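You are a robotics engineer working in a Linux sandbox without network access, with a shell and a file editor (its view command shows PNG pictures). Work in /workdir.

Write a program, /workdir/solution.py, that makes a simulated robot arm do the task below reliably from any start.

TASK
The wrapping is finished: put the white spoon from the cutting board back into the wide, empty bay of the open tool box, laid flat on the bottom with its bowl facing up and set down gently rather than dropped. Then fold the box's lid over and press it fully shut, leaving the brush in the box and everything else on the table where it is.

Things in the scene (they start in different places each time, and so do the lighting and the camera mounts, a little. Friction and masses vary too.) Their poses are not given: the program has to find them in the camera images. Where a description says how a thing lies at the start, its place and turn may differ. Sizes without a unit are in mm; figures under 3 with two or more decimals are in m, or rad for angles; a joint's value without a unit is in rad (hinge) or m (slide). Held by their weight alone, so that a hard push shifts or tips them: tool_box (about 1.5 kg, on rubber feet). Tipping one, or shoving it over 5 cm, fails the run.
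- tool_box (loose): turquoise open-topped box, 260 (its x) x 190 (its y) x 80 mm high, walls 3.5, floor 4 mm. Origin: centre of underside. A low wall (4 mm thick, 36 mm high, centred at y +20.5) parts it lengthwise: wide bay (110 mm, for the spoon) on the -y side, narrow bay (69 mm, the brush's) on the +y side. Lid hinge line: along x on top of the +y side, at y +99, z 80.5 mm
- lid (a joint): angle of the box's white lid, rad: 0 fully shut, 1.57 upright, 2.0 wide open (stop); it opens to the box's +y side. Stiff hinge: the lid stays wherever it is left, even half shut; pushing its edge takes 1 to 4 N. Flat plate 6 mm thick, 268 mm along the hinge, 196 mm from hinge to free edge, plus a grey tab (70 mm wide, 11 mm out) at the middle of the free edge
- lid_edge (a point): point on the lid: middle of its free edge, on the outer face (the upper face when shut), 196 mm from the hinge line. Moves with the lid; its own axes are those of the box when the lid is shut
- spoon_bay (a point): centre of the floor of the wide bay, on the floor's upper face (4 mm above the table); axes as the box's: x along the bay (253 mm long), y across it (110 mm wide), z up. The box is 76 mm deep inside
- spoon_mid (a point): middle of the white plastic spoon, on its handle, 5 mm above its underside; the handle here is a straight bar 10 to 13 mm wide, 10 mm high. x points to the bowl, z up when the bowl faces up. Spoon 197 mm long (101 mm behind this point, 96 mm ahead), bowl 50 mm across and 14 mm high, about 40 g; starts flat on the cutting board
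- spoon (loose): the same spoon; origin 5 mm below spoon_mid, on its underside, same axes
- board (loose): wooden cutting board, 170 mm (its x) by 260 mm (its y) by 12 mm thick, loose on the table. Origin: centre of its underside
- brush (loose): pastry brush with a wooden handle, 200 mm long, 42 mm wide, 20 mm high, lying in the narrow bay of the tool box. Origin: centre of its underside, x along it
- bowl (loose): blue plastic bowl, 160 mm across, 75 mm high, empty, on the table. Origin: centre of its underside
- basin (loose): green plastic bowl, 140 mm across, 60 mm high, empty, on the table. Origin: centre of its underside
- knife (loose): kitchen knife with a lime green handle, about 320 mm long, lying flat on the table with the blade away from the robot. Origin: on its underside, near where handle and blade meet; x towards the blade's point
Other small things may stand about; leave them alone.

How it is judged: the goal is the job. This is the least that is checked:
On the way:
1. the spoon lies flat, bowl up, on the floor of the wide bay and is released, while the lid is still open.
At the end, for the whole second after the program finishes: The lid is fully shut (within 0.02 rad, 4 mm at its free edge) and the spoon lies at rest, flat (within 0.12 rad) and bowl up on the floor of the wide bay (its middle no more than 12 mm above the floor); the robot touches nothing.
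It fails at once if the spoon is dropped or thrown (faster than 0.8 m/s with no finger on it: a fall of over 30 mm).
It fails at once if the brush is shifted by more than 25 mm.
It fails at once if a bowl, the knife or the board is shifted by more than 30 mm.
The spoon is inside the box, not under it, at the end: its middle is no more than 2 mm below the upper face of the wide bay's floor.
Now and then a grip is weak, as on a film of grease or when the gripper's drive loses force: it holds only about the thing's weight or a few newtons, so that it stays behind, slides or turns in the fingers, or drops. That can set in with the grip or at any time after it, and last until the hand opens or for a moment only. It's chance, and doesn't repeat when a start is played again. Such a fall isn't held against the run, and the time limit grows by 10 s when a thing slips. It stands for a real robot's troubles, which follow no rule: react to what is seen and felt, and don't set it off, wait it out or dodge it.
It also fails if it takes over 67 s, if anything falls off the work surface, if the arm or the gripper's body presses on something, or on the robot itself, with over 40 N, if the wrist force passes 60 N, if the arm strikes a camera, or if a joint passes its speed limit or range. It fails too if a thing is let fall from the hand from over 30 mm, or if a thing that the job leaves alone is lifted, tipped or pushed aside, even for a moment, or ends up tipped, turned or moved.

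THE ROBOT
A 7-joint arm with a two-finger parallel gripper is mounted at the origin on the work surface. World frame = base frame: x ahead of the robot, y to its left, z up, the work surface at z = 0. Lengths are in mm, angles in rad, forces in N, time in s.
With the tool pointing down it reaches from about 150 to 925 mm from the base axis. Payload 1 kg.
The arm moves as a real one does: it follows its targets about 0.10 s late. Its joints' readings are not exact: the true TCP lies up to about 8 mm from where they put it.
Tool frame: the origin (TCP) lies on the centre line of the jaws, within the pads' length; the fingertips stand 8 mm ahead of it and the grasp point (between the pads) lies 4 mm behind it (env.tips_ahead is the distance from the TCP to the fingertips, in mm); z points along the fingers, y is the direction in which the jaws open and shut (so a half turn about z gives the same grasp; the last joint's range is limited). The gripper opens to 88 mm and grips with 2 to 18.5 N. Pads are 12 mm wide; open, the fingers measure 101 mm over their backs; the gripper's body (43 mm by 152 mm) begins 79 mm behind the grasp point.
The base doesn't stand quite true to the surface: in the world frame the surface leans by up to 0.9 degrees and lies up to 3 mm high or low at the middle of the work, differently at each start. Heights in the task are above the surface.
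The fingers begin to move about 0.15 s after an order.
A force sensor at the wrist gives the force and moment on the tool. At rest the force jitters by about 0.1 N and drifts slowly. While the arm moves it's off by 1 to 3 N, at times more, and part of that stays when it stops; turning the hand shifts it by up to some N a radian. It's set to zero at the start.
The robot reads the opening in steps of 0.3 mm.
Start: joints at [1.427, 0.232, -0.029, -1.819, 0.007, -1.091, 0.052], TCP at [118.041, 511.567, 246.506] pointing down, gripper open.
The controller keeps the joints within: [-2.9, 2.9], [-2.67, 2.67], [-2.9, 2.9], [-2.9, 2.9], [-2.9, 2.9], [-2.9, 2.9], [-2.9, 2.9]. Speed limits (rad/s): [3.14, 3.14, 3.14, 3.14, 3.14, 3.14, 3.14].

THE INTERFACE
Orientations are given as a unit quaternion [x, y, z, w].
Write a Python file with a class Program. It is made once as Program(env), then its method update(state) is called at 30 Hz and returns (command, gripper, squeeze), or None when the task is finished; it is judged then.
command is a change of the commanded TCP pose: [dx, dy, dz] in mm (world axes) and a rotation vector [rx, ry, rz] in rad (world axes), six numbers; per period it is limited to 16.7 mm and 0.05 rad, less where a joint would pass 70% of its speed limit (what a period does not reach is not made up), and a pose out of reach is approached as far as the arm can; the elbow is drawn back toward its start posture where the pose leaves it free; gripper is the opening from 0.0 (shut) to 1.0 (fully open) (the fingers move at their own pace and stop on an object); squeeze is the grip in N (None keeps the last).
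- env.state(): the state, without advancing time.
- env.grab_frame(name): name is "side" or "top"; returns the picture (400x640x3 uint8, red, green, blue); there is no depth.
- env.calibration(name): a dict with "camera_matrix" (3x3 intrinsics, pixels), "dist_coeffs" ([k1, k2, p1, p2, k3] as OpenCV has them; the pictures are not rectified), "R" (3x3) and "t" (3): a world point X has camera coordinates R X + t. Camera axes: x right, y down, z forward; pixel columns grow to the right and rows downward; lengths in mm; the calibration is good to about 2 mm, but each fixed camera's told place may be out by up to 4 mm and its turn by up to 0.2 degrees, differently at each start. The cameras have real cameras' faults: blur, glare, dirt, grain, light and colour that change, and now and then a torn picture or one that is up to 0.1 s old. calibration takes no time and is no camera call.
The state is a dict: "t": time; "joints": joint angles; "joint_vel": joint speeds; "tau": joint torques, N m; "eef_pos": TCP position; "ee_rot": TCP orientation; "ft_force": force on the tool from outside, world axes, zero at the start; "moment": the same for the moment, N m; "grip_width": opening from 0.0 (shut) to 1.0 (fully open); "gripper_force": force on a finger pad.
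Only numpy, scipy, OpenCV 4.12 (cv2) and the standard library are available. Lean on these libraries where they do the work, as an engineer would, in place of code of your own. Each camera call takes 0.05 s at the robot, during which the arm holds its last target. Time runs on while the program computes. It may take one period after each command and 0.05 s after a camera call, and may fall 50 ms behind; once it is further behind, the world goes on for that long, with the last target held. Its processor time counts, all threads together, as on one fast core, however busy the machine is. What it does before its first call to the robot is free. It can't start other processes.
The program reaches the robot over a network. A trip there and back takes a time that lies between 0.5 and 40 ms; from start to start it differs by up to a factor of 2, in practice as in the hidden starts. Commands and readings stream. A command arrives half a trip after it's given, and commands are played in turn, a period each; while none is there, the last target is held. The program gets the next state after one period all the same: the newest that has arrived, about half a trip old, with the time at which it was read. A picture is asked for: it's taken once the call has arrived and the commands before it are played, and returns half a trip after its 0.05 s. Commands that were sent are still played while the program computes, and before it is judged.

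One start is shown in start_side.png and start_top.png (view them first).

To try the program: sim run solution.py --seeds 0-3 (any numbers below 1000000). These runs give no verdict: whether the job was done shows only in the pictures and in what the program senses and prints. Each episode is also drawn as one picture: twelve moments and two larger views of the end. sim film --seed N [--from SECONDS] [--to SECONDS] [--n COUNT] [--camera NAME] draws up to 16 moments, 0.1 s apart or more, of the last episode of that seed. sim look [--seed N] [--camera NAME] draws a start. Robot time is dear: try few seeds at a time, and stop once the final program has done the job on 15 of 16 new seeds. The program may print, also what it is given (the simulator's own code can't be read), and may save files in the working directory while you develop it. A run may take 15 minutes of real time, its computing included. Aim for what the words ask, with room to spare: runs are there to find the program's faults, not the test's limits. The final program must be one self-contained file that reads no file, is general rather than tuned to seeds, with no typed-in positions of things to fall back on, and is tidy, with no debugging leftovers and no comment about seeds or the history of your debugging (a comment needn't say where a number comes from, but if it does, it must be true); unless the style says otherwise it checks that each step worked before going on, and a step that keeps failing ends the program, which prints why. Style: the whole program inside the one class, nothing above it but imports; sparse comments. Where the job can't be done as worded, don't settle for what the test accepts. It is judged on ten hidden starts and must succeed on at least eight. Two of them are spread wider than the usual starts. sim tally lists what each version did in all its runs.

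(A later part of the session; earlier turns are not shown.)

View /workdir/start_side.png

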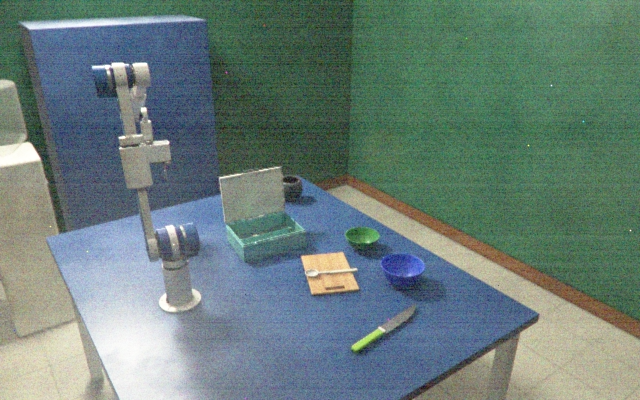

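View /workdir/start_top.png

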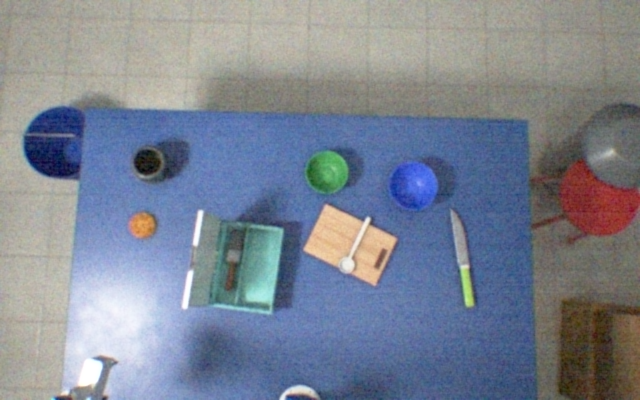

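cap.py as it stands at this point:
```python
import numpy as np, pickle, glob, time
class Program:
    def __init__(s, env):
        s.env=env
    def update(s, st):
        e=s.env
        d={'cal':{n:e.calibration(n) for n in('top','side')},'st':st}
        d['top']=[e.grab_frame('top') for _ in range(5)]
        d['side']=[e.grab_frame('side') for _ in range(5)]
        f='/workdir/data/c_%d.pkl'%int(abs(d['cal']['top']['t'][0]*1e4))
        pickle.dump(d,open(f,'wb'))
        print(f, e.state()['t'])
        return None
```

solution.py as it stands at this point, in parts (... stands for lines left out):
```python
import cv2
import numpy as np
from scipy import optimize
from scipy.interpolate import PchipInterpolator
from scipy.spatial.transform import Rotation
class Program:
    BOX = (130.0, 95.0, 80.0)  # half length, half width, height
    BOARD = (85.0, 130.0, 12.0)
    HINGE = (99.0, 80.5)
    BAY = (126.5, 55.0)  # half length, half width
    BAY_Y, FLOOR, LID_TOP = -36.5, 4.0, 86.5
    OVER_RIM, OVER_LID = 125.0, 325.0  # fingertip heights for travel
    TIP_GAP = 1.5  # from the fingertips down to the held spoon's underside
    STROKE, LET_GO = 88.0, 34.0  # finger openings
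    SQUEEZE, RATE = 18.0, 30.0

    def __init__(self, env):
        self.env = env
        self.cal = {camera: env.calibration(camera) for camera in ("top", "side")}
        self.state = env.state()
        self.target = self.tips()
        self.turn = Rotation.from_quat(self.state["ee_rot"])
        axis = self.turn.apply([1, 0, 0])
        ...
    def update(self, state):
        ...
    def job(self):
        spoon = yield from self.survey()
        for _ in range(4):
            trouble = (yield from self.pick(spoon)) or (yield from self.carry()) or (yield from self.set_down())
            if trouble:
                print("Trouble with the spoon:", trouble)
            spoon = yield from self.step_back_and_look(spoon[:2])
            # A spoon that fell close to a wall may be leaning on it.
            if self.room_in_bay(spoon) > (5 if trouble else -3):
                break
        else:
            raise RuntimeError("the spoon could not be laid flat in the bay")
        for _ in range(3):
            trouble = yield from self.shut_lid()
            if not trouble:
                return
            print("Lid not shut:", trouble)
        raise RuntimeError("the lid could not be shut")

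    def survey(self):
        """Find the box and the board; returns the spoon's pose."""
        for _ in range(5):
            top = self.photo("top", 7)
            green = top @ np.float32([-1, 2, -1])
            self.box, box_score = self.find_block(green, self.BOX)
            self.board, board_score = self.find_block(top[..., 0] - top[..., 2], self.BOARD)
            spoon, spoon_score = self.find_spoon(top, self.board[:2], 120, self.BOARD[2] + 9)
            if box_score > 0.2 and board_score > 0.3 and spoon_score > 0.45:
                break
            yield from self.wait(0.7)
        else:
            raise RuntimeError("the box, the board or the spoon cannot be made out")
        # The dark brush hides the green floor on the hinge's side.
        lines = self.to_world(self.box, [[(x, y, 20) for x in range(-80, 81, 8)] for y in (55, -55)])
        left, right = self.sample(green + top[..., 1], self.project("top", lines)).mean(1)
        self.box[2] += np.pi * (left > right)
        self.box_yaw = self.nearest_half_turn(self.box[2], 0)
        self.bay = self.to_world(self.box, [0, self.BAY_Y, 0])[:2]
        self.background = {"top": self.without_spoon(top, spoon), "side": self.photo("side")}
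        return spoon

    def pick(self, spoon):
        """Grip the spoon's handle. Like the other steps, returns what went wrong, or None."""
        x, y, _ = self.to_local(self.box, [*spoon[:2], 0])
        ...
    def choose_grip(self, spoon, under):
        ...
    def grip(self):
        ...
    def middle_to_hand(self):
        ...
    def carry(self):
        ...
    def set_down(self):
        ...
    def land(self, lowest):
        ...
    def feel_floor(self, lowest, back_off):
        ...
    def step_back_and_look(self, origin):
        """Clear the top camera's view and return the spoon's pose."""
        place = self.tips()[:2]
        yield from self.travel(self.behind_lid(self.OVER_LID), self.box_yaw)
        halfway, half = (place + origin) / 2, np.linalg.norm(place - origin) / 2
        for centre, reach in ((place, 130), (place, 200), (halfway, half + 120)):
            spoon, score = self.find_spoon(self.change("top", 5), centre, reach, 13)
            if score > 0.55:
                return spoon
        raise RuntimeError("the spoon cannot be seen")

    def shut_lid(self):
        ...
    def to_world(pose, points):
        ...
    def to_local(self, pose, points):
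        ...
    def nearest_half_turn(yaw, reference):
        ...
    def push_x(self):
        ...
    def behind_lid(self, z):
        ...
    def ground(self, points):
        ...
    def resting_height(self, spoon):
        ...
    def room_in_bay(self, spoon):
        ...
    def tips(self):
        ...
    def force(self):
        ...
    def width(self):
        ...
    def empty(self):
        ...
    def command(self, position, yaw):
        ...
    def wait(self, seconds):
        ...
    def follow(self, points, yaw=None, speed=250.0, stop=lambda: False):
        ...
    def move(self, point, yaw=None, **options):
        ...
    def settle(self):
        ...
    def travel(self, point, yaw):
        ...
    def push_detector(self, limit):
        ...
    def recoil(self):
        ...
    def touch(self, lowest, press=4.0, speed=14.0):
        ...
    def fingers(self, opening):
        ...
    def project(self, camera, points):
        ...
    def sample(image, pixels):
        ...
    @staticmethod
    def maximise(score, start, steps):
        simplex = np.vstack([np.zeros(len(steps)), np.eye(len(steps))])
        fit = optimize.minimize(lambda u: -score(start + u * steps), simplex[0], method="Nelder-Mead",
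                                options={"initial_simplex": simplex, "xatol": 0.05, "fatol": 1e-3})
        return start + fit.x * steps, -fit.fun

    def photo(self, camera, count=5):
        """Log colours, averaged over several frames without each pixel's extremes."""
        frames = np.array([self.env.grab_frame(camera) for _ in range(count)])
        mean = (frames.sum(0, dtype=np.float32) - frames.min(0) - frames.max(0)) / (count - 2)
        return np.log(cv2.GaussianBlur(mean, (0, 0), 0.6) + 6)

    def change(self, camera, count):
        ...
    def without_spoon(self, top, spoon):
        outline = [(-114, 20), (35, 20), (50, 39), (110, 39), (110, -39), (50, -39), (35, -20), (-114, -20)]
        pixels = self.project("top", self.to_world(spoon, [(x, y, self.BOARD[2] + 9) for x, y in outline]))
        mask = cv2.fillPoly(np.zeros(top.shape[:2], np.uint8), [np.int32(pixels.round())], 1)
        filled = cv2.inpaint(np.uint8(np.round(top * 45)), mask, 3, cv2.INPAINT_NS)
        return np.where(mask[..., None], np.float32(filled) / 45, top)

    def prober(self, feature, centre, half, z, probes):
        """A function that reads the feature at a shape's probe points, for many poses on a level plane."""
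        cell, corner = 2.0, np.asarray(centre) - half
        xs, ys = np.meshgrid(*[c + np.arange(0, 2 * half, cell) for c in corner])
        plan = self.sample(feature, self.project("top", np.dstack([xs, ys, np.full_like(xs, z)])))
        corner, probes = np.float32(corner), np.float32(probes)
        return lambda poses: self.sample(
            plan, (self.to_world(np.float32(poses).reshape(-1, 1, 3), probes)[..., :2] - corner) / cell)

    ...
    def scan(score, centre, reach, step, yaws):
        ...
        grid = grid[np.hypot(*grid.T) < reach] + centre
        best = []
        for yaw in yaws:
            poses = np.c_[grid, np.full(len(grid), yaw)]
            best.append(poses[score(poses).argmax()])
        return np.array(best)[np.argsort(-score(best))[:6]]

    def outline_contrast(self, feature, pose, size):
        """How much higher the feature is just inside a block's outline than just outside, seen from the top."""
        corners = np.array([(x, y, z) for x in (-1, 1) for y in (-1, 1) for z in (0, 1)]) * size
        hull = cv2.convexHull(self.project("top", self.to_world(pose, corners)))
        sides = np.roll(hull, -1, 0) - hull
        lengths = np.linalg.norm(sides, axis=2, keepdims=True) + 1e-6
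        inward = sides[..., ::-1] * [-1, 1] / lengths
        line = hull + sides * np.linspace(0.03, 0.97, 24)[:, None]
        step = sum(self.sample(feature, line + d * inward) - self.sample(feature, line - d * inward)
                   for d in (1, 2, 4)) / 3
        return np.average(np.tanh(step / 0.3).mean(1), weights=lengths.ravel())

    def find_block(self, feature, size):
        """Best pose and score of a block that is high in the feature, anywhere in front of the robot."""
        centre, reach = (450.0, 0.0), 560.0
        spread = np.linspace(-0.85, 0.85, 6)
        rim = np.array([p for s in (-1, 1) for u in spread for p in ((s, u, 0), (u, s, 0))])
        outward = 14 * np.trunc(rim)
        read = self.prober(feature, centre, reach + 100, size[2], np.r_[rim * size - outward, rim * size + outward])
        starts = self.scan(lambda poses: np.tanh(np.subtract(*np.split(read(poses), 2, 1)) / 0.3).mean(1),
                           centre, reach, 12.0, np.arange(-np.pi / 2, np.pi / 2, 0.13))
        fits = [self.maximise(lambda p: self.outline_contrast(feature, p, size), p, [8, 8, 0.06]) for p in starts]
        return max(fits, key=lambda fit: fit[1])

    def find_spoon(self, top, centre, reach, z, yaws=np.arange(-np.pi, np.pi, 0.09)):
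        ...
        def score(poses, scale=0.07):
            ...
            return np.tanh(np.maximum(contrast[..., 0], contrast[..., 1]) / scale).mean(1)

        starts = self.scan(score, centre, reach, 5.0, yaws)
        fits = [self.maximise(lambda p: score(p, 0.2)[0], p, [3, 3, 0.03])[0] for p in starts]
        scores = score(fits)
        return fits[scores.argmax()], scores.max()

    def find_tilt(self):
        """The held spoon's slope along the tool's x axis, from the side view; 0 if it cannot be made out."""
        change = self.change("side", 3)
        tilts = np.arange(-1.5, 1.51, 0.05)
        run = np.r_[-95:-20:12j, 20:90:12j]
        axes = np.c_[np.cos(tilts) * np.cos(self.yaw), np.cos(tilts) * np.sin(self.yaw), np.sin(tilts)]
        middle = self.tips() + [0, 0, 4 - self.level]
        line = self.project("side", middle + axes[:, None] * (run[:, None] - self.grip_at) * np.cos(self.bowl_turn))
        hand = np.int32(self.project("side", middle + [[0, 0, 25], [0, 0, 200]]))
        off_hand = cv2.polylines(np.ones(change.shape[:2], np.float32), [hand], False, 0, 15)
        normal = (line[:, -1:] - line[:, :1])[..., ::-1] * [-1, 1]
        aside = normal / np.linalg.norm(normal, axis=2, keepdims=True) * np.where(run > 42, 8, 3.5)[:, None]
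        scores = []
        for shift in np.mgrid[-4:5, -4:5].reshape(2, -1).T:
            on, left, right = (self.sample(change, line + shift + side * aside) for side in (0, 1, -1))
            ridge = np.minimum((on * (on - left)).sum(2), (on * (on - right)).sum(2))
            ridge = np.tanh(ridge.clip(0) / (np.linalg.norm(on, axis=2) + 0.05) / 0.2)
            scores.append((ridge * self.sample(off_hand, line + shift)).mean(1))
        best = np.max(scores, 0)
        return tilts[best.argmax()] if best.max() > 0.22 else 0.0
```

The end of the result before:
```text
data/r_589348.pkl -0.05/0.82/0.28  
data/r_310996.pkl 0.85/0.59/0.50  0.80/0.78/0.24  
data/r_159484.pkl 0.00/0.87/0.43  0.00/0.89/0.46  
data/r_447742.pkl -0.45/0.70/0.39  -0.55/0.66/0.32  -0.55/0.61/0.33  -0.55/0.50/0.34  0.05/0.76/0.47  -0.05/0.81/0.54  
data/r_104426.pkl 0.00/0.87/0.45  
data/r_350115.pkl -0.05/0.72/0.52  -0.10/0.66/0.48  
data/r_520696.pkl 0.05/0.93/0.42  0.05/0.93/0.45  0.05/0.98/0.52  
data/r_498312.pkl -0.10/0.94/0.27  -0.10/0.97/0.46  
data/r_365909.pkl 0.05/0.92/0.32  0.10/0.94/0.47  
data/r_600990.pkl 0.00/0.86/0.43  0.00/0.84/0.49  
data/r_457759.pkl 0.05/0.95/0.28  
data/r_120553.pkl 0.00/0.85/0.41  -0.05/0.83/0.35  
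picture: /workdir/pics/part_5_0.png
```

```bash
cd /workdir; (cat solution.py dbg_tail.py inj_tail.py; echo "MODES={104426:('y',-150),447742:('tilt',-0.7),350115:('z',15),159484:('z',110)}") > inj.py; sim run inj.py --seeds 2,5,9,11; python -c "
import cv2,numpy as np
a=cv2.imread('pics/part_5_0.png')[630:790,760:920];b=cv2.imread('pics/part_4_1.png')[660:820,740:900];c=cv2.imread('pics/part_2_1.png')[660:820,740:900]
cv2.imwrite('m.png',cv2.resize(np.hstack([a,b,c]),None,fx=3.5,fy=3.5,interpolation=cv2.INTER_CUBIC))"
```

View /workdir/m.png

```text
seed 2: ran (45.79 s, 1.26 s of it while the program computed)
  peaks (forces smoothed over 0.04 s; joint_speed as a share of its limit): {'wrist_N': 11.08, 'joint_speed': 0.38}
  printed:
    inject ('y', -150)
    0.0 spoon [  83.84 -261.26] -1.53 sc 1.00 room -266
    9.2 touch 14.7
    13.0 tilt 0.00 w 12.5 f 18.0
    Trouble with the spoon: it slipped out on the way
    16.6 spoon [  31.01 -147.11] -0.20 sc 1.00 room -95
    22.6 touch None
    23.6 touch 0.8
    25.9 tilt -0.20 w 12.5 f 18.0
    27.1 tilt -0.10 w 12.5 f 18.0
    27.1 spoon [  5.6  -31.82] -0.01 sc 0.76 room 25
    30.7 touch 9.0
    32.4 touch 5.1
    35.2 spoon [ -2.04 -36.57] 0.01 sc 1.00 room 23
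    43.7 touch 86.6
    /workdir/data/r_104426.pkl [499.66 132.66  -0.17]
seed 5: ran (38.48 s, 1.06 s of it while the program computed)
  peaks (forces smoothed over 0.04 s; joint_speed as a share of its limit): {'wrist_N': 10.99, 'joint_speed': 0.48}
  printed:
    inject ('tilt', -0.7)
    0.0 spoon [  55.41 -484.48] 1.23 sc 1.00 room -489
    8.5 touch 13.0
    16.4 tilt -0.55 w 11.3 f 18.0
    19.5 tilt -0.70 w 11.3 f 18.0
    22.9 touch 18.3
    25.0 touch 9.9
    27.8 spoon [ -3.74 -32.67] 0.01 sc 1.00 room 22
    36.3 touch 86.2
    /workdir/data/r_447742.pkl [522.31 231.57  -0.1 ]
seed 9: ran (32.86 s, 1.07 s of it while the program computed)
  peaks (forces smoothed over 0.04 s; joint_speed as a share of its limit): {'wrist_N': 12.14, 'joint_speed': 0.42}
  printed:
    inject ('z', 15)
    0.0 spoon [-159.84 -373.89] 0.84 sc 0.76 room -359
    7.9 touch 17.6
    11.3 tilt -0.05 w 12.5 f 18.0
    13.8 tilt 0.05 w 12.5 f 18.0
    13.8 spoon [  7.97 -29.36] -0.00 sc 0.65 room 23
    17.8 touch 3.9
    19.4 touch 1.9
    22.2 spoon [ -4.36 -36.22] 0.01 sc 0.90 room 21
    30.7 touch 86.7
    /workdir/data/r_350115.pkl [598.24 197.17   0.1 ]
seed 11: ran (43.84 s, 1.17 s of it while the program computed)
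  peaks (forces smoothed over 0.04 s; joint_speed as a share of its limit): {'wrist_N': 12.58, 'joint_speed': 0.42}
  printed:
    inject ('z', 110)
    0.0 spoon [ 211.1  -348.35] 0.58 sc 0.79 room -314
    8.4 touch 15.7
    Trouble with the spoon: it slipped out as it was lifted
    13.8 spoon [ 234.59 -361.04] 0.40 sc 0.74 room -312
    19.6 touch 12.3
    22.1 tilt 0.00 w 12.5 f 17.9
    24.7 tilt 0.00 w 12.5 f 17.9
    24.7 spoon [ -6.53 -33.97] -0.02 sc 0.71 room 19
    28.9 touch 1.2
    30.4 touch -0.6
    33.2 spoon [ -4.25 -36.92] -0.01 sc 0.97 room 21
    41.7 touch 86.7
    /workdir/data/r_159484.pkl [430.42 102.83  -0.2 ]
seed 2 drawn, picture: /workdir/pics/film_36_2.png
seed 5 drawn, picture: /workdir/pics/film_36_5.png
seed 9 drawn, picture: /workdir/pics/film_36_9.png
seed 11 drawn, picture: /workdir/pics/film_36_11.png
4 run
```

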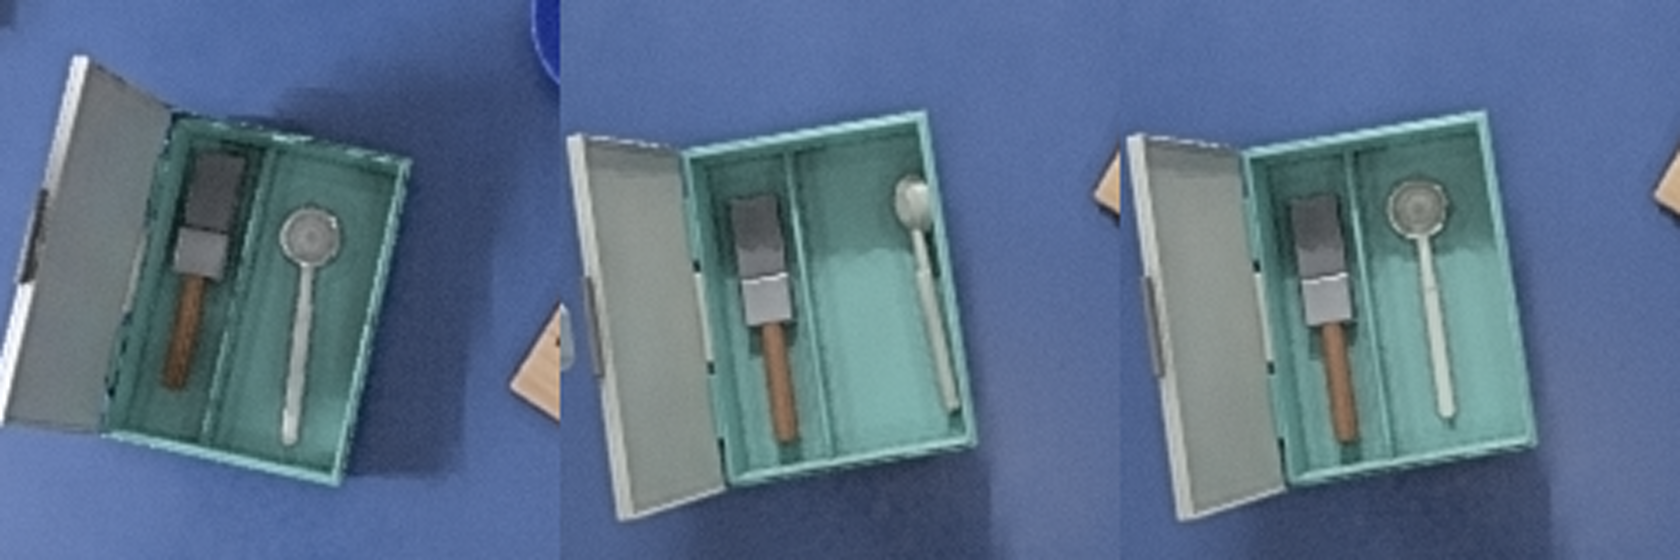

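```bash
cd /workdir; python - <<'E'
s=open('solution.py').read()
def rep(a,b):
    global s
    assert s.count(a)==1,a
    s=s.replace(a,b)
rep('''            if not trouble:
                return
''','''            if not trouble:
                print(f"Done: the lid is shut on the spoon, which lies {self.room_in_bay(spoon):.0f} mm from the walls")
                return
''')
s=s.replace("the lid is shut on the spoon, which lies","the lid is shut and the spoon lies").replace("score > 0.55","score > 0.5")
open('solution.py','w').write(s)
E
cat > off4.py <<'E'
exec(open('off2.py').read().split('ns={}')[0])
R=[]
for k,d in enumerate(D):
    d.setdefault('side',D[0]['side']);p=Program(Env(d))
    try: next(p.survey());print(k,'retry')
    except StopIteration as e: sp=e.value
    s2,sc=p.find_spoon(p.change('top',5),sp[:2]+[10,-20],130,13)
    g=p.choose_grip(sp,p.resting_height(sp))
    R.append([p.box[2],np.linalg.norm((sp-p.board)[:2]),sc,np.linalg.norm((sp-s2)[:2]),np.cos(sp[2]-s2[2]),p.resting_height(sp),g[0],g[1].min()])
print(np.min(R,0),np.max(R,0),np.sort(np.array(R)[:,2])[:8])
E
python off4.py; cat solution.py dbg_tail.py > dbg.py; sim run dbg.py --seeds 116,137,184,197
```

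```text
[-0.23  3.94  0.76  0.08  1.   12.    0.   60.  ] [ 0.18 38.92  1.   14.21  1.   80.    0.   60.  ] [0.76 0.81 0.84 0.87 0.87 0.91 0.94 0.94]
seed 116: ran (31.26 s, 1.12 s of it while the program computed)
  peaks (forces smoothed over 0.04 s; joint_speed as a share of its limit): {'wrist_N': 12.16, 'joint_speed': 0.32}
  printed:
    0.0 spoon [-118.83 -401.48] -0.02 sc 0.81 room -336
    8.0 touch 18.1
    10.1 tilt -0.10 w 12.5 f 17.8
    12.7 tilt 0.00 w 12.5 f 17.8
    12.7 spoon [  7.8  -26.39] -0.02 sc 0.43 room 22
    16.3 touch 6.8
    17.8 touch 5.7
    20.6 spoon [  0.35 -24.49] -0.02 sc 0.76 room 20
    29.1 touch 86.6
    Done: the lid is shut and the spoon lies 20 mm from the walls
    /workdir/data/r_29707.pkl [565.37 213.81   0.17]
seed 137: ran (32.75 s, 1.06 s of it while the program computed)
  peaks (forces smoothed over 0.04 s; joint_speed as a share of its limit): {'wrist_N': 11.05, 'joint_speed': 0.38}
  printed:
    0.0 spoon [-117.78 -296.2 ] -1.18 sc 1.00 room -295
    8.6 touch 14.7
    11.9 tilt 0.00 w 12.5 f 18.0
    14.0 tilt 0.05 w 12.5 f 18.0
    14.0 spoon [  4.85 -26.86] 0.01 sc 0.62 room 20
    17.8 touch 5.6
    19.3 touch 4.3
    22.1 spoon [  0.68 -32.39] 0.00 sc 0.99 room 26
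    30.6 touch 86.8
    Done: the lid is shut and the spoon lies 26 mm from the walls
    /workdir/data/r_335029.pkl [572.95 216.83   0.05]
seed 184: ran (31.87 s, 1.04 s of it while the program computed)
  peaks (forces smoothed over 0.04 s; joint_speed as a share of its limit): {'wrist_N': 10.28, 'joint_speed': 0.35}
  printed:
    0.0 spoon [-113.83 -465.84] -2.88 sc 1.00 room -418
    8.4 touch 13.3
    10.8 tilt 0.00 w 12.5 f 18.0
    13.6 tilt 0.00 w 12.5 f 18.0
    13.6 spoon [ -2.6  -26.22] -3.14 sc 0.67 room 20
    16.9 touch 11.4
    18.4 touch 10.2
    21.2 spoon [ -0.02 -34.62] -3.14 sc 1.00 room 26
    29.7 touch 86.4
    Done: the lid is shut and the spoon lies 26 mm from the walls
    /workdir/data/r_510850.pkl [619.26 225.87   0.09]
seed 197: ran (32.3 s, 1.21 s of it while the program computed)
  peaks (forces smoothed over 0.04 s; joint_speed as a share of its limit): {'wrist_N': 10.59, 'joint_speed': 0.35}
  printed:
    0.0 spoon [-183.26 -318.55] -0.62 sc 0.99 room -294
    8.1 touch 19.5
    10.9 tilt -0.05 w 12.5 f 18.0
    13.2 tilt 0.00 w 12.5 f 18.0
    13.2 spoon [ -0.45 -29.26] 0.03 sc 0.75 room 21
    17.2 touch 3.5
    18.8 touch 1.8
    21.6 spoon [  1.91 -34.79] 0.02 sc 0.99 room 27
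    30.2 touch 86.5
    Done: the lid is shut and the spoon lies 27 mm from the walls
    /workdir/data/r_434735.pkl [663.67  66.33   0.04]
seed 116 drawn, picture: /workdir/pics/film_40_116.png
seed 137 drawn, picture: /workdir/pics/film_40_137.png
seed 184 drawn, picture: /workdir/pics/film_40_184.png
seed 197 drawn, picture: /workdir/pics/film_40_197.png
4 run
```

```bash
cd /workdir; cat >> off4.py <<'E'
E
sed -i 's/^print(np.min/    if R[-1][5]>12.1 or R[-1][3]>4: print(k,np.array(R[-1]),p.box,p.board,sp,s2)\nprint(np.min/' off4.py; python off4.py; sed -n '/def ground/,/def room/p' solution.py
```

```text
1 [ 0.18 13.96  1.   12.62  1.   12.    0.   60.  ] [426.85 178.91   0.18] [ 525.36 -183.56   -0.51] [ 522.18 -169.97   -0.82] [ 512.21 -162.23   -0.81]
2 [-0.17 12.81  1.    6.09  1.   12.    0.   60.  ] [499.8  133.17  -0.17] [ 528.17 -146.82    1.04] [ 538.36 -139.06   -1.7 ] [ 537.89 -145.14   -1.67]
3 [ 0.03 13.    0.94 12.3   1.   12.    0.   60.  ] [541.22 161.83   0.03] [ 497.53 -131.47   -1.66] [ 509.18 -137.24    1.29] [ 507.42 -149.41    1.29]
9 [ 0.1  33.89  0.76 10.49  1.   12.    0.   60.  ] [598.21 196.87   0.1 ] [ 468.6 -158.8    1.1] [ 478.12 -191.33    0.95] [ 484.2  -182.78    0.96]
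10 [-0.14 25.42  0.96  9.39  1.   12.    0.   60.  ] [544.33 161.78  -0.14] [ 588.43 -174.04   -1.37] [ 607.29 -191.07    1.47] [ 609.26 -181.89    1.5 ]
11 [-0.2  29.38  0.87  5.08  1.   12.    0.   60.  ] [429.97 102.7   -0.2 ] [ 559.52 -307.24    0.26] [ 570.04 -279.8     0.38] [ 573.18 -283.8     0.39]
12 [-0.23  9.35  0.99 10.64  1.   12.    0.   60.  ] [659.98  83.55  -0.23] [ 402.07 -110.09    0.13] [ 396.34 -117.48    0.52] [ 404.93 -111.21    0.55]
14 [-0.12 24.05  0.99  8.5   1.   12.    0.   60.  ] [475.64 276.87  -0.12] [ 568.62 -256.63    0.58] [ 575.41 -279.7     0.93] [ 580.91 -273.22    0.92]
15 [ 0.12 29.8   1.    5.74  1.   12.    0.   60.  ] [486.81 241.73   0.12] [ 427.77 -215.67    0.71] [ 455.57 -204.94   -2.63] [ 451.36 -208.83   -2.64]
16 [-0.21 22.94  1.    4.79  1.   12.    0.   60.  ] [575.06 188.46  -0.21] [ 452.89 -281.4     1.21] [ 472.82 -270.04   -2.03] [ 476.01 -266.47   -2.04]
17 [-0.01 22.89  0.96 14.21  1.   12.    0.   60.  ] [595.15 152.55  -0.01] [ 498.83 -194.37    0.76] [ 488.71 -214.9    -2.38] [ 500.97 -207.72   -2.37]
22 [-0.04  3.94  0.99  6.1   1.   12.    0.   60.  ] [658.05 116.13  -0.04] [ 424.39 -225.72   -0.  ] [ 428.11 -224.43   -3.18] [ 434.   -226.05   -3.19]
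25 [ 0.02 22.77  0.99  4.14  1.   12.    0.   60.  ] [607.44 250.38   0.02] [ 506.98 -244.43   -0.16] [ 527.28 -234.1     0.09] [ 530.96 -235.98    0.1 ]
30 [-0.17  7.73  0.87  4.8   1.   12.    0.   60.  ] [585.15 319.84  -0.17] [ 459.99 -118.4    -0.78] [ 467.65 -119.48   -0.78] [ 469.96 -123.69   -0.77]
35 [-0.16 21.79  0.97  6.62  1.   12.    0.   60.  ] [477.72 202.99  -0.16] [ 559.27 -148.12   -1.12] [ 564.96 -127.09    2.41] [ 560.39 -122.3     2.41]
36 [ 0.07 14.03  1.   12.6   1.   12.    0.   60.  ] [617.67 248.96   0.07] [ 529.16 -241.17   -0.69] [ 533.48 -254.52   -0.56] [ 542.61 -263.2    -0.57]
38 [ 0.16 18.13  0.95 10.23  1.   12.    0.   60.  ] [545.44 124.51   0.16] [ 544.4  -142.27   -1.55] [ 526.71 -146.24    1.26] [ 530.76 -136.85    1.23]
39 [ 0.14 13.26  1.    4.5   1.   12.    0.   60.  ] [428.45 187.86   0.14] [ 446.97 -121.54   -0.76] [ 443.39 -134.31   -0.71] [ 439.6  -131.88   -0.7 ]
41 [ 0.1  26.44  1.   12.54  1.   12.    0.   60.  ] [626.75 217.91   0.1 ] [ 375.1  -327.53   -0.72] [ 396.91 -312.6     2.66] [ 405.49 -321.75    2.66]
42 [-0.1  31.91  0.94  4.98  1.   12.    0.   60.  ] [491.26 155.23  -0.1 ] [ 464.74 -126.39    0.54] [ 433.84 -118.4    -2.59] [ 438.66 -117.13   -2.56]
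46 [ 0.05 21.15  1.    9.2   1.   12.    0.   60.  ] [507.82 185.44   0.05] [ 365.94 -204.59   -1.75] [ 349.99 -218.48   -1.95] [ 353.64 -210.03   -1.95]
49 [ 0.03 18.41  1.    5.68  1.   12.    0.   60.  ] [561.37 252.81   0.03] [434.37 -51.93   1.85] [452.2  -47.34  -1.15] [449.93 -42.13  -1.15]
50 [ 0.12  8.31  0.99  4.04  1.   12.    0.   60.  ] [503.22 168.31   0.12] [ 493.31 -113.59    1.16] [ 498.58 -107.17    0.99] [ 501.   -103.94    0.98]
52 [-0.17 12.67  0.99  6.42  1.   12.    0.   60.  ] [615.12 190.04  -0.17] [ 624.53 -133.58    1.07] [ 613.9  -140.47   -2.4 ] [ 619.08 -136.67   -2.43]
53 [-0.17 16.54  0.99  5.49  1.   12.    0.   60.  ] [491.82 110.81  -0.17] [ 594.33 -193.11   -1.46] [ 587.24 -178.17   -1.66] [ 589.04 -172.98   -1.66]
54 [ 0.13 15.41  1.   12.36  1.   12.    0.   60.  ] [439.04 283.75   0.13] [ 553.29 -178.72   -1.19] [ 568.69 -178.26    2.25] [ 574.82 -189.      2.24]
56 [-0.17 26.5   1.    4.88  1.   12.    0.   60.  ] [564.04  39.47  -0.17] [ 544.75 -290.85    0.96] [ 519.56 -299.06   -1.91] [ 518.27 -303.76   -1.9 ]
57 [-0.14 28.02  1.   12.47  1.   12.    0.   60.  ] [560.73 260.74  -0.14] [ 484.17 -151.4    -0.97] [ 505.13 -132.8    -0.86] [ 498.09 -122.51   -0.84]
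58 [-0.09 15.02  1.    4.29  1.   12.    0.   60.  ] [519.36  73.21  -0.09] [ 439.98 -195.9     1.3 ] [ 424.97 -196.24   -1.74] [ 424.98 -200.53   -1.72]
59 [-0.   38.9   1.    5.42  1.   12.    0.   60.  ] [637.53 127.14  -0.  ] [ 533.82 -241.24    0.06] [ 563.19 -215.72   -0.32] [ 568.   -218.21   -0.31]
60 [ 0.01 15.27  1.   11.09  1.   12.    0.   60.  ] [667.48 154.01   0.01] [ 561.11 -316.88   -1.14] [ 551.43 -305.07    2.42] [ 557.68 -314.23    2.41]
61 [ 0.11 24.07  1.    9.93  1.   12.    0.   60.  ] [577.06  28.69   0.11] [ 534.54 -235.69    1.89] [ 551.92 -219.04   -1.  ] [ 546.8  -210.54   -0.97]
66 [-0.17 23.22  0.98  4.52  1.   12.    0.   60.  ] [509.74 254.64  -0.17] [ 443.56 -208.36    0.53] [ 455.66 -228.18   -2.38] [ 453.01 -231.85   -2.4 ]
71 [-0.1   7.46  1.    6.41  1.   12.    0.   60.  ] [453.08 124.12  -0.1 ] [ 476.91 -220.34    0.25] [ 481.8  -214.7     0.42] [ 475.95 -217.31    0.44]
72 [ 0.02  5.59  1.    8.47  1.   12.    0.   60.  ] [638.51 248.14   0.02] [ 501.07 -137.21   -1.02] [ 505.45 -133.73   -0.6 ] [ 512.15 -138.92   -0.57]
75 [ 0.1  15.    0.98  5.77  1.   12.    0.   60.  ] [483.65 177.81   0.1 ] [ 452.43 -138.12    1.67] [ 459.17 -124.72    1.41] [ 456.31 -129.73    1.43]
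77 [ 0.14 14.75  0.99 10.55  1.   12.    0.   60.  ] [513.89 212.44   0.14] [449.59 -86.5    0.42] [444.22 -72.77  -2.69] [454.02 -68.86  -2.69]
78 [-0.11 23.85  1.    5.28  1.   12.    0.   60.  ] [483.62 138.56  -0.11] [ 428.3  -277.49    1.3 ] [ 409.63 -262.64   -2.25] [ 413.05 -258.61   -2.25]
80 [ 0.07 33.91  0.84  2.42  1.   80.    0.   60.  ] [641.59 245.06   0.07] [627.94 349.82  -1.51] [660.86 341.68  -3.03] [663.27 341.85  -3.01]
82 [ 0.14 10.08  1.    9.95  1.   12.    0.   60.  ] [473.08 207.89   0.14] [ 550.32 -201.04   -0.99] [ 559.07 -206.04   -1.06] [ 564.85 -214.13   -1.06]
83 [-0.1  13.89  0.99  4.01  1.   12.    0.   60.  ] [595.71 216.98  -0.1 ] [ 472.99 -150.63    1.7 ] [ 460.42 -144.72    1.88] [ 458.92 -140.99    1.88]
85 [-0.01 30.44  1.    5.35  1.   12.    0.   60.  ] [440.32 232.94  -0.01] [ 446.12 -157.4     1.6 ] [ 453.54 -186.92   -1.46] [ 454.23 -192.23   -1.47]
86 [-0.07  7.86  1.    6.02  1.   12.    0.   60.  ] [641.48 135.64  -0.07] [ 443.1  -274.79   -0.82] [ 444.69 -267.1    -1.07] [ 447.93 -272.18   -1.1 ]
88 [ 0.1  32.27  1.   10.39  1.   12.    0.   60.  ] [653.54 178.93   0.1 ] [ 374.93 -255.59    0.47] [ 344.99 -243.55   -2.5 ] [ 337.22 -250.46   -2.49]
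89 [-0.03 29.7   1.    4.16  1.   12.    0.   60.  ] [562.21  56.35  -0.03] [ 574.08 -241.88    0.93] [ 544.43 -239.98   -2.38] [ 547.88 -237.65   -2.38]
91 [-0.2  29.98  0.99  8.03  1.   12.    0.   60.  ] [465.43 271.43  -0.2 ] [ 361.14 -115.66    0.72] [ 390.5  -121.74    0.31] [ 383.63 -125.89    0.31]
92 [-0.12 26.16  1.    8.14  1.   12.    0.   60.  ] [560.8   89.21  -0.12] [ 410.3  -248.19    1.13] [ 404.62 -222.66   -2.28] [ 400.53 -229.69   -2.29]
97 [-0.09 23.65  1.    6.79  1.   12.    0.   60.  ] [577.18 290.61  -0.09] [ 457.92 -279.75   -0.95] [ 453.39 -302.96   -0.78] [ 457.64 -308.26   -0.77]
98 [ 0.04 19.84  1.    6.43  1.   12.    0.   60.  ] [560.02 292.08   0.04] [ 591.03 -260.77    1.42] [ 571.32 -263.03    1.12] [ 574.12 -257.23    1.13]
101 [ 0.08 27.32  1.    9.84  1.   12.    0.   60.  ] [630.33 237.05   0.08] [533.68 -70.95  -0.99] [560.18 -64.31  -0.92] [565.95 -72.28  -0.92]
102 [ 0.04 32.81  1.    4.98  1.   12.    0.   60.  ] [568.34 235.4    0.04] [ 567.87 -153.07   -0.33] [ 600.41 -157.21    2.5 ] [ 604.1  -160.55    2.48]
104 [-0.21 24.12  1.    7.68  1.   12.    0.   60.  ] [637.02 120.72  -0.21] [ 442.45 -164.03   -0.2 ] [ 418.35 -165.1     3.11] [ 410.68 -165.39    3.12]
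105 [-0.15  9.44  0.99  6.58  1.   12.    0.   60.  ] [557.51 250.8   -0.15] [ 484.62 -113.76   -1.21] [ 489.97 -105.99   -0.87] [ 494.29 -110.95   -0.85]
107 [-0.11 17.6   0.99 11.52  1.   12.    0.   60.  ] [454.87 156.1   -0.11] [ 410.99 -248.9    -0.91] [ 393.72 -245.5    -0.82] [ 401.26 -254.22   -0.85]
108 [ 0.15 13.48  1.    7.62  1.   12.    0.   60.  ] [497.73 258.42   0.15] [ 406.41 -276.92   -0.04] [ 401.52 -289.48   -0.46] [ 408.09 -293.34   -0.46]
109 [-0.03 20.52  0.98 13.22  1.   12.    0.   60.  ] [686.6   83.83  -0.03] [ 491.19 -213.93   -0.89] [ 493.18 -234.35   -0.65] [ 503.24 -242.92   -0.64]
[-0.23  3.94  0.76  0.08  1.   12.    0.   60.  ] [ 0.18 38.92  1.   14.21  1.   80.    0.   60.  ] [0.76 0.81 0.84 0.87 0.87 0.91 0.94 0.94]
    def ground(self, points):
        """Height of the table, the board or the box under world points."""
        local = self.to_local(self.box, points)
        inset = (np.array(self.BOX) - abs(local))[..., :2].min(-1)
        on_board = (abs(self.to_local(self.board, points)) < self.BOARD)[..., :2].all(-1)
        return np.select([inset < 0, inset < 3.5, abs(local[..., 1] - 20.5) < 2],
                         [on_board * self.BOARD[2], self.BOX[2], 36.0], self.FLOOR)

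    def resting_height(self, spoon):
        """Height under the middle of a straight bar laid on the ground as the spoon is."""
        run = np.arange(1.0, 90.0, 2.0)
        ahead, behind = (self.ground(self.to_world(spoon, np.outer(run, [side, 0, 0]))) for side in (1, -1))
        return ((np.outer(ahead, run) + np.outer(run, behind)) / np.add.outer(run, run)).max()

    def room_in_bay(self, spoon):
```

View /workdir/pics/look_77.png

```bash
cd /workdir; sim run cap.py --seeds 168; mv data/c_*.pkl data/s168.pkl; python -c "
import pickle,cv2,numpy as np
d=pickle.load(open('data/s168.pkl','rb'));a=np.mean(d['top'],0)[100:340,140:480];b=np.mean(d['side'],0)[130:370,160:500]
w=np.repeat((128+(a[...,0]-a[...,2])*5)[...,None],3,2)
cv2.imwrite('m.png',cv2.resize(np.vstack([np.hstack([a,(a-205)*5]),np.hstack([w,b])]).clip(0,255).astype('u1')[...,::-1],None,fx=2.5,fy=2.5))"
```

View /workdir/m.png

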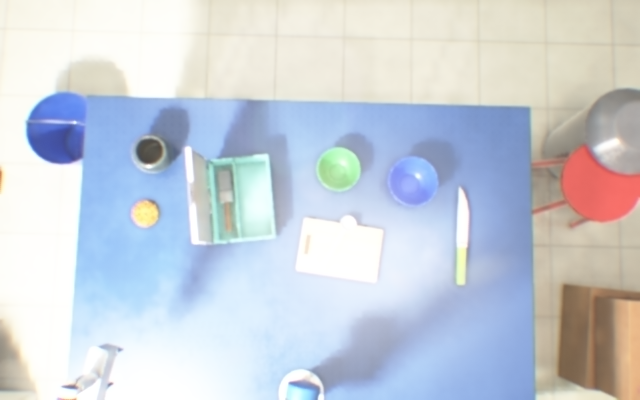

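```text
seed 168: ran (1.82 s)
  peaks (forces smoothed over 0.04 s; joint_speed as a share of its limit): {'wrist_N': 0.01, 'joint_speed': 0.0}
  printed:
    /workdir/data/c_583304.pkl 0.5167
1 run
```

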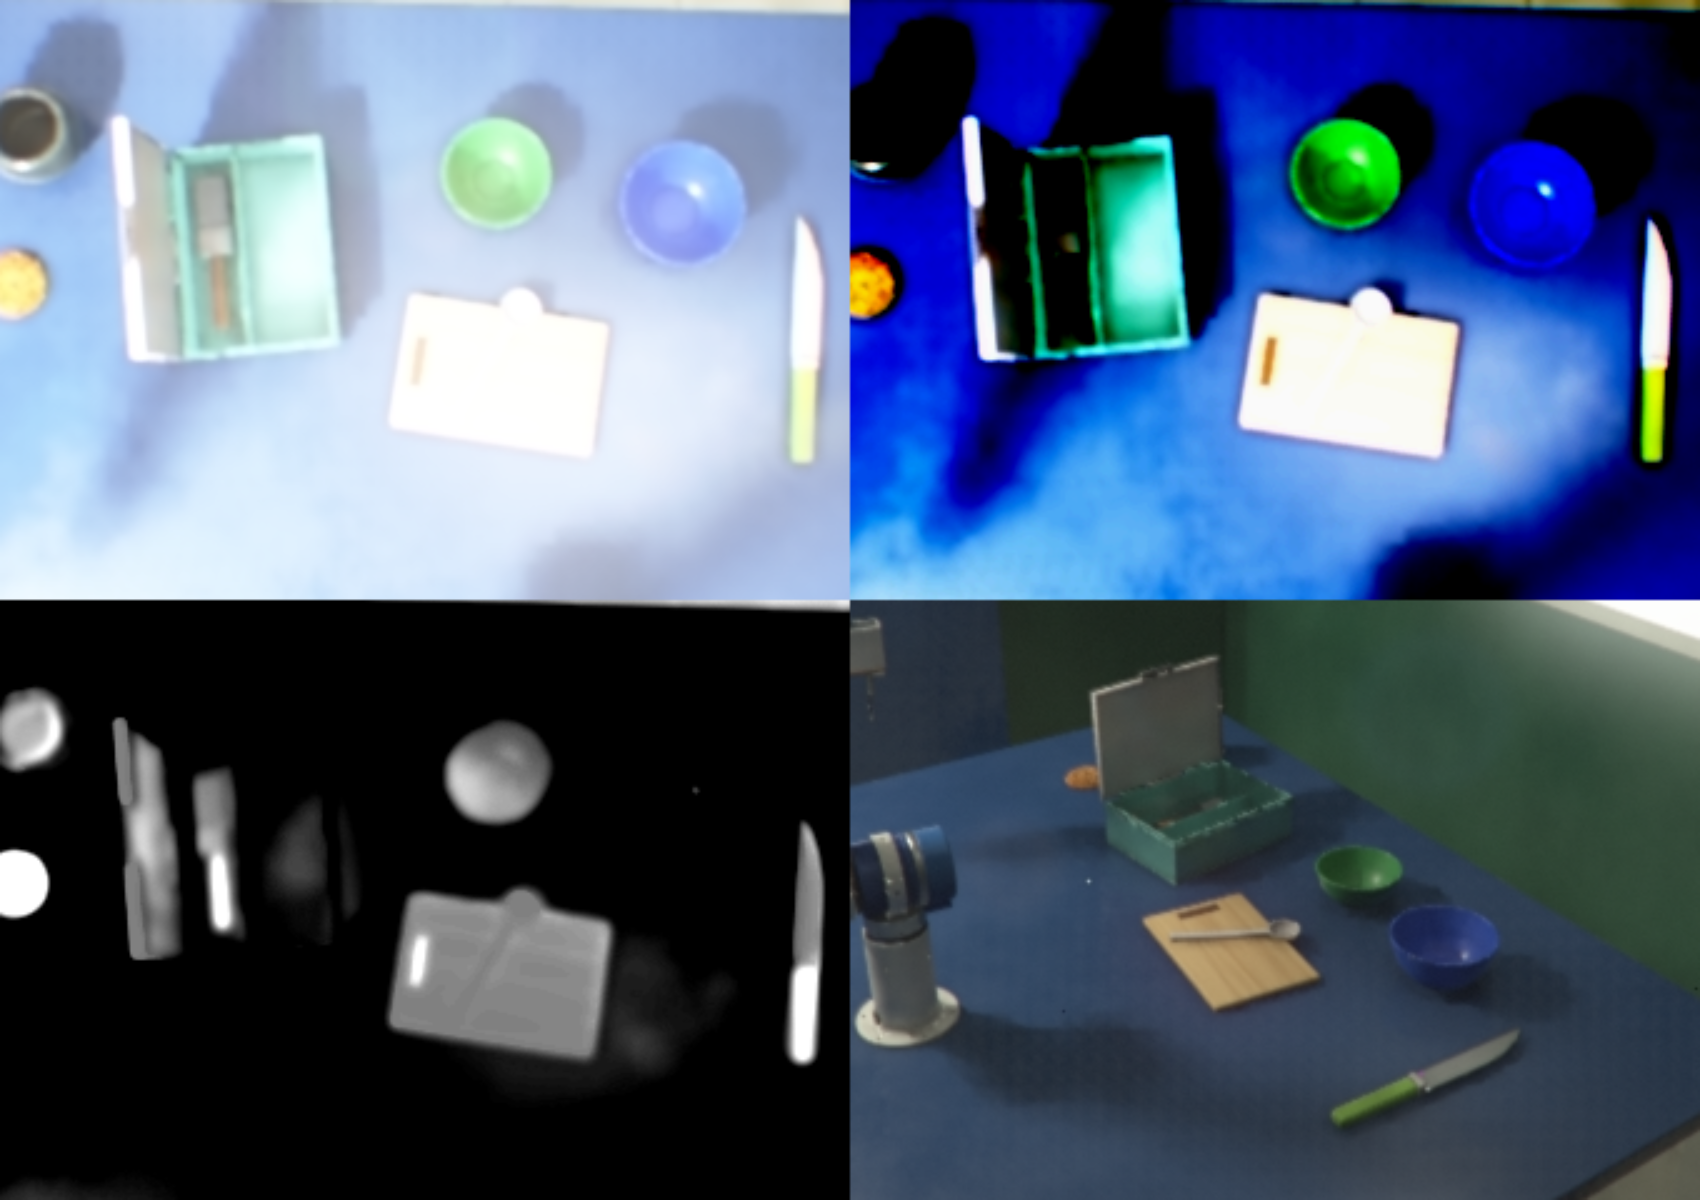

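```bash
cd /workdir; python - <<'E'
s=open('solution.py').read()
def rep(a,b):
    global s
    assert s.count(a)==1,a
    s=s.replace(a,b)
def between(a,b,new):
    global s
    s=s[:s.index(a)]+new+s[s.index(b):]
between("    def survey","    def pick",'''    def survey(self):
        """Find the box and the board; returns the spoon's pose."""
        for _ in range(5):
            top, side = self.photo("top", 7), self.photo("side", 5)
            self.box, box_score = self.find_box(top)
            self.board, board_score = self.find_block(top[..., 0] - top[..., 2], self.BOARD, self.clear_of_box)
            spoon, spoon_score = self.find_spoon(top, self.board[:2], 100, self.BOARD[2] + 9)
            if spoon_score < 0.6:
                spoon, spoon_score = max((spoon, spoon_score), self.find_spoon_from_side(side), key=lambda fit: fit[1])
            if box_score > 0.2 and board_score > 0.2 and spoon_score > 0.45:
                break
            yield from self.wait(0.7)
        else:
            raise RuntimeError("the box, the board or the spoon cannot be made out")
        self.box_yaw = self.nearest_half_turn(self.box[2], 0)
        self.bay = self.to_world(self.box, [0, self.BAY_Y, 0])[:2]
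        self.background = {"top": self.without_spoon(top, spoon), "side": side}
        return spoon

''')
rep("def photo(self, camera, count=5)","def photo(self, camera, count)")
rep('''    def ground(self''','''    def clear_of_box(self, poses):
        x, y, _ = self.to_local(self.box, poses).T
        return (abs(x) > 190) | (y < -150) | (y > 280)

    def ground(self''')
rep("def prober(self, feature,","def prober(self, camera, feature,")
rep('''self.project("top", np.dstack''','''self.project(camera, np.dstack''')
rep("def outline_contrast(self, feature, pose, size):","def outline_contrast(self, camera, feature, pose, size):")
rep(" than just outside, seen from the top."," than just outside.")
rep('''cv2.convexHull(self.project("top",''','''cv2.convexHull(self.project(camera,''')
between("    def find_block","    def find_tilt",'''    def fit_block(self, camera, feature, start, size):
        return self.maximise(lambda pose: self.outline_contrast(camera, feature, pose, size), start, [8, 8, 0.06])

    def find_block(self, feature, size, allowed=lambda poses: True):
        """Best pose and score of a block that is high in a top-view feature, anywhere in front of the robot."""
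        centre, reach = (450.0, 0.0), 560.0
        rim = np.array([p for s in (-1, 1) for u in np.linspace(-0.85, 0.85, 6) for p in ((s, u, 0), (u, s, 0))])
        outward = 14 * np.trunc(rim)
        probes = np.r_[rim * size - outward, rim * size + outward]
        read = self.prober("top", feature, centre, reach + 100, size[2], probes)

        def score(poses):
            inside, outside = np.split(read(poses), 2, 1)
            return np.tanh((inside - outside) / 0.3).mean(1) * allowed(poses)

        starts = self.scan(score, centre, reach, 12.0, np.arange(-np.pi / 2, np.pi / 2, 0.13))
        return max((self.fit_block("top", feature, start, size) for start in starts), key=lambda fit: fit[1])

    def find_box(self, top):
        green = top @ np.float32([-1, 2, -1])
        box, score = self.find_block(green, self.BOX)
        # The dark brush hides the green floor on the hinge's side.
        lines = self.to_world(box, [[(x, y, 20) for x in range(-80, 81, 8)] for y in (55, -55)])
        left, right = self.sample(green + top[..., 1], self.project("top", lines)).mean(1)
        return box + [0, 0, np.pi * (left > right)], score

    @staticmethod
    def spoon_probes(gap):
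        """Points just inside the spoon's outline, then two sets of their neighbours just outside it."""
        triples = [[(x, y, 0) for y in (0, 6 + gap, -6 - gap)] for x in np.linspace(-92, 34, 10)]
        triples += [[(71 + r * np.cos(a + d), r * np.sin(a + d), 0)
                     for r, d in ((25 - gap, 0), (25 + gap, 0.2), (25 + gap, -0.2))] for a in np.linspace(-2.3, 2.3, 7)]
        triples += [[(-101 + gap, 0, 0), (-101 - gap, 2, 0), (-101 - gap, -2, 0)]]
        return np.swapaxes(triples, 0, 1).reshape(-1, 3)

    def find_spoon(self, image, centre, reach, z, yaws=np.arange(-np.pi, np.pi, 0.09), camera="top"):
        """Best pose and score of a pale handle with a round bowl, its middle within reach of the centre."""
        # White is bluer than wood, and redder than the table and the box.
        paleness = cv2.transform(image, np.float32([[-0.6, 0, 1], [0.8, -0.2, -0.2]]))
        loose, tight = (self.prober(camera, paleness, centre, reach + 130, z, self.spoon_probes(gap)) for gap in (8, 4))

        def score(poses, read=loose, scale=0.07):
            on, left, right = np.split(read(poses), 3, 1)
            contrast = on - np.maximum(left, right)
            return np.tanh(np.maximum(contrast[..., 0], contrast[..., 1]) / scale).mean(1)

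        starts = self.scan(score, centre, reach, 5.0, yaws)
        fits = [self.maximise(lambda pose: score(pose, tight, 0.2)[0], start, [3, 3, 0.03])[0] for start in starts]
        best = fits[(score(fits) + score(fits, tight, 0.2)).argmax()]
        return best, score(best)[0]

    def find_spoon_from_side(self, side):
        """For when glare hides the spoon from the top. The board, seen by both, lines the cameras up."""
        board, _ = self.fit_block("side", side[..., 0] - side[..., 2], self.board, self.BOARD)
        spoon, score = self.find_spoon(side, board[:2], 100, self.BOARD[2] + 7, camera="side")
        return spoon + (self.board - board) * [1, 1, 0], score

''')
open('solution.py','w').write(s)
E
cat > off5.py <<'E'
exec(open('off.py').read().split('for k,d')[0])
for k,d in enumerate(D[:12]+[pickle.load(open('data/s168.pkl','rb'))]):
    p=Program(Env(d))
    try: next(p.survey());print(k,'retry')
    except StopIteration as e: sp=e.value
    a,sa=p.find_spoon(p.photo('top',5),p.board[:2],100,21);b,sb=p.find_spoon_from_side(p.background['side'])
    print(k,sp,p.to_local(a,[*b[:2],0]),np.r_[np.sin(b[2]-a[2]),np.cos(b[2]-a[2]),sa,sb])
E
python off5.py; sed -i 's/R\[-1\]\[3\]>4/R[-1][3]>7/' off4.py; python off4.py
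```

```text
0 [ 461.7  -234.86   -0.28] [ 0.5  -0.04  0.  ] [0.05 1.   0.95 0.88]
1 [ 515.57 -163.28   -0.81] [6.09 2.49 0.  ] [0.03 1.   0.97 0.94]
2 [ 538.04 -140.18   -1.7 ] [-3.13  0.16  0.  ] [0.01 1.   1.   0.95]
3 [ 509.2  -136.75    1.3 ] [4.27 0.23 0.  ] [-0.03  1.    0.86  0.97]
4 [ 484.95 -274.42   -0.15] [2.06 0.04 0.  ] [0.01 1.   0.99 0.97]
5 [ 530.08 -253.5     1.13] [-23.1  -3.6   0. ] [-0.04 -1.    0.99  0.3 ]
6 [ 416.78 -252.96   -0.79] [-0.2  -0.47  0.  ] [0.01 1.   1.   1.  ]
7 [ 519.21 -310.24    2.56] [-1.04  2.32  0.  ] [-0.03  1.    0.93  0.89]
8 [ 403.51 -297.7     0.07] [ 2.28 -0.19  0.  ] [0.04 1.   0.98 0.89]
9 [ 480.43 -187.75    0.94] [10.21  1.04  0.  ] [-0.    1.    0.74  0.5 ]
10 [ 607.27 -189.65    1.47] [2.66 1.07 0.  ] [-0.02  1.    0.95  0.84]
11 [ 568.5  -281.27    0.38] [4.12 1.02 0.  ] [0.04 1.   0.75 0.99]
12 [ 449.65 -508.6    -0.05] [-13.94 -14.35   0.  ] [0.01 1.   0.76 0.89]
1 [ 0.18 22.52  0.96  8.46  1.   12.    0.   60.  ] [426.85 178.91   0.18] [ 525.36 -183.56   -0.51] [ 515.57 -163.28   -0.81] [ 521.38 -169.43   -0.78]
9 [ 0.1  31.27  0.74 13.98  1.   12.    0.   60.  ] [598.21 196.87   0.1 ] [ 468.6 -158.8    1.1] [ 480.43 -187.75    0.94] [ 489.65 -177.25    0.94]
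12 [-0.23  9.65  0.99 11.08  1.   12.    0.   60.  ] [659.98  83.55  -0.23] [ 402.07 -110.09    0.13] [ 395.41 -117.08    0.55] [ 404.61 -110.92    0.57]
41 [ 0.1  25.85  0.96  9.51  1.   12.    0.   60.  ] [626.75 217.91   0.1 ] [ 375.1  -327.53   -0.72] [ 396.18 -312.56    2.68] [ 402.44 -319.73    2.66]
45 [ 0.02 17.8   1.    7.39  1.   12.    0.   60.  ] [524.38 137.29   0.02] [ 444.32 -248.47   -1.81] [ 461.86 -245.4    -1.56] [ 462.22 -252.78   -1.56]
52 [-0.17 10.25  0.99  7.09  1.   12.    0.   60.  ] [615.12 190.04  -0.17] [ 624.53 -133.58    1.07] [ 615.77 -138.9    -2.41] [ 621.51 -134.74   -2.43]
53 [-0.17 18.94  0.98  9.11  1.   12.    0.   60.  ] [491.82 110.81  -0.17] [ 594.33 -193.11   -1.46] [ 587.39 -175.49   -1.66] [ 587.47 -184.6    -1.64]
77 [ 0.14 15.3   0.99  8.12  1.   12.    0.   60.  ] [513.89 212.44   0.14] [449.59 -86.5    0.42] [444.45 -72.1   -2.71] [452.07 -69.3   -2.7 ]
92 [-0.12 25.32  0.99  8.52  1.   12.    0.   60.  ] [560.8   89.21  -0.12] [ 410.3  -248.19    1.13] [ 403.9  -223.7    -2.29] [ 399.07 -230.72   -2.29]
[-0.23  5.13  0.74  0.54 -1.   12.    0.   60.  ] [ 0.18 71.5   1.   13.98  1.   12.    0.   60.  ] [0.74 0.77 0.8  0.83 0.86 0.9  0.91 0.94]
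```

```bash
cd /workdir; python - <<'E'
s=open('solution.py').read()
def rep(a,b):
    global s
    assert s.count(a)==1,a
    s=s.replace(a,b)
rep("np.tanh((inside - outside) / 0.3)","np.tanh((inside - outside) / 0.1)")
rep('''        return max((self.fit_block("top", feature, start, size) for start in starts), key=lambda fit: fit[1])
''','''        fits = [self.fit_block("top", feature, start, size) for start in starts]
        best, _ = max(fits, key=lambda fit: fit[1] + 2 * score([fit[0]])[0])
        return best, score([best])[0]
''')
rep("box_score > 0.2 and board_score > 0.2 and spoon_score > 0.45","min(box_score, board_score, spoon_score) > 0.45")
rep("self.find_block(top[..., 0] - top[..., 2],","self.find_block(top @ self.WOOD,")
rep("side[..., 0] - side[..., 2]","side @ self.WOOD")
rep("top @ np.float32([-1, 2, -1])","top @ self.GREEN")
rep("    SQUEEZE, RATE = 18.0, 30.0\n","    SQUEEZE, RATE = 18.0, 30.0\n    GREEN, WOOD = np.float32([-1, 2, -1]), np.float32([1.2, 0, -0.8])  # weights on log red, green, blue\n")
open('solution.py','w').write(s)
E
sed -i 's/g\[1\].min()\])/g[1].min(),p.find_box(p.photo("top",5))[1],p.find_block(p.photo("top",5)@p.WOOD,p.BOARD,p.clear_of_box)[1],*p.board[:2],*p.box[:2]])/; s/R\[-1\]\[3\]>7/R[-1][3]>10 or R[-1][4]<0.9/' off4.py; python off5.py & python off4.py > o4; wait; cat o4
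```

```text
0 [ 461.3  -234.8    -0.28] [ 2.41 -2.94  0.  ] [0.05 1.   0.96 0.88]
1 [ 515.29 -163.14   -0.81] [8.42 0.79 0.  ] [0.03 1.   0.97 0.93]
2 [ 538.03 -140.39   -1.7 ] [-0.97 -0.94  0.  ] [0.   1.   1.   0.95]
3 [ 509.21 -136.62    1.3 ] [3.3  1.78 0.  ] [-0.03  1.    0.87  0.97]
4 [ 485.22 -274.     -0.15] [ 1.17 -2.47  0.  ] [0.02 1.   0.99 0.97]
5 [ 530.   -253.71    1.13] [-30.73  -2.88   0.  ] [-0.04 -1.    1.    0.3 ]
6 [ 416.43 -252.74   -0.79] [-0.8  -1.45  0.  ] [0.01 1.   1.   1.  ]
7 [ 519.05 -310.12    2.56] [-0.44  6.02  0.  ] [-0.03  1.    0.93  0.9 ]
8 [ 403.74 -297.79    0.07] [ 1.87 -0.23  0.  ] [0.04 1.   0.99 0.89]
9 [ 480.75 -187.32    0.95] [3.82 1.86 0.  ] [-0.    1.    0.74  0.5 ]
10 [ 607.3  -189.68    1.47] [-0.72  1.81  0.  ] [-0.02  1.    0.95  0.84]
11 [ 568.77 -281.14    0.38] [0.2  1.54 0.  ] [0.04 1.   0.75 0.99]
12 [ 484.07 -102.86   -0.51] [2.35 0.59 0.  ] [0.01 1.   0.27 0.88]
9 [   0.1    32.15    0.73   11.71    1.     12.      0.     60.      0.97    1.    468.79 -157.48  598.21  196.87] [598.21 196.87   0.1 ] [ 468.79 -157.48    1.1 ] [ 480.75 -187.32    0.95] [ 488.69 -178.71    0.94]
80 retry
Traceback (most recent call last):
  File "/workdir/off4.py", line 7, in <module>
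    s2,sc=p.find_spoon(p.change('top',5),sp[:2]+[10,-20],130,13)
                       ~~~~~~~~^^^^^^^^^
  File "/workdir/solution.py", line 378, in change
    difference = self.photo(camera, count) - self.background[camera]
                                             ^^^^^^^^^^^^^^^
AttributeError: 'Program' object has no attribute 'background'
```

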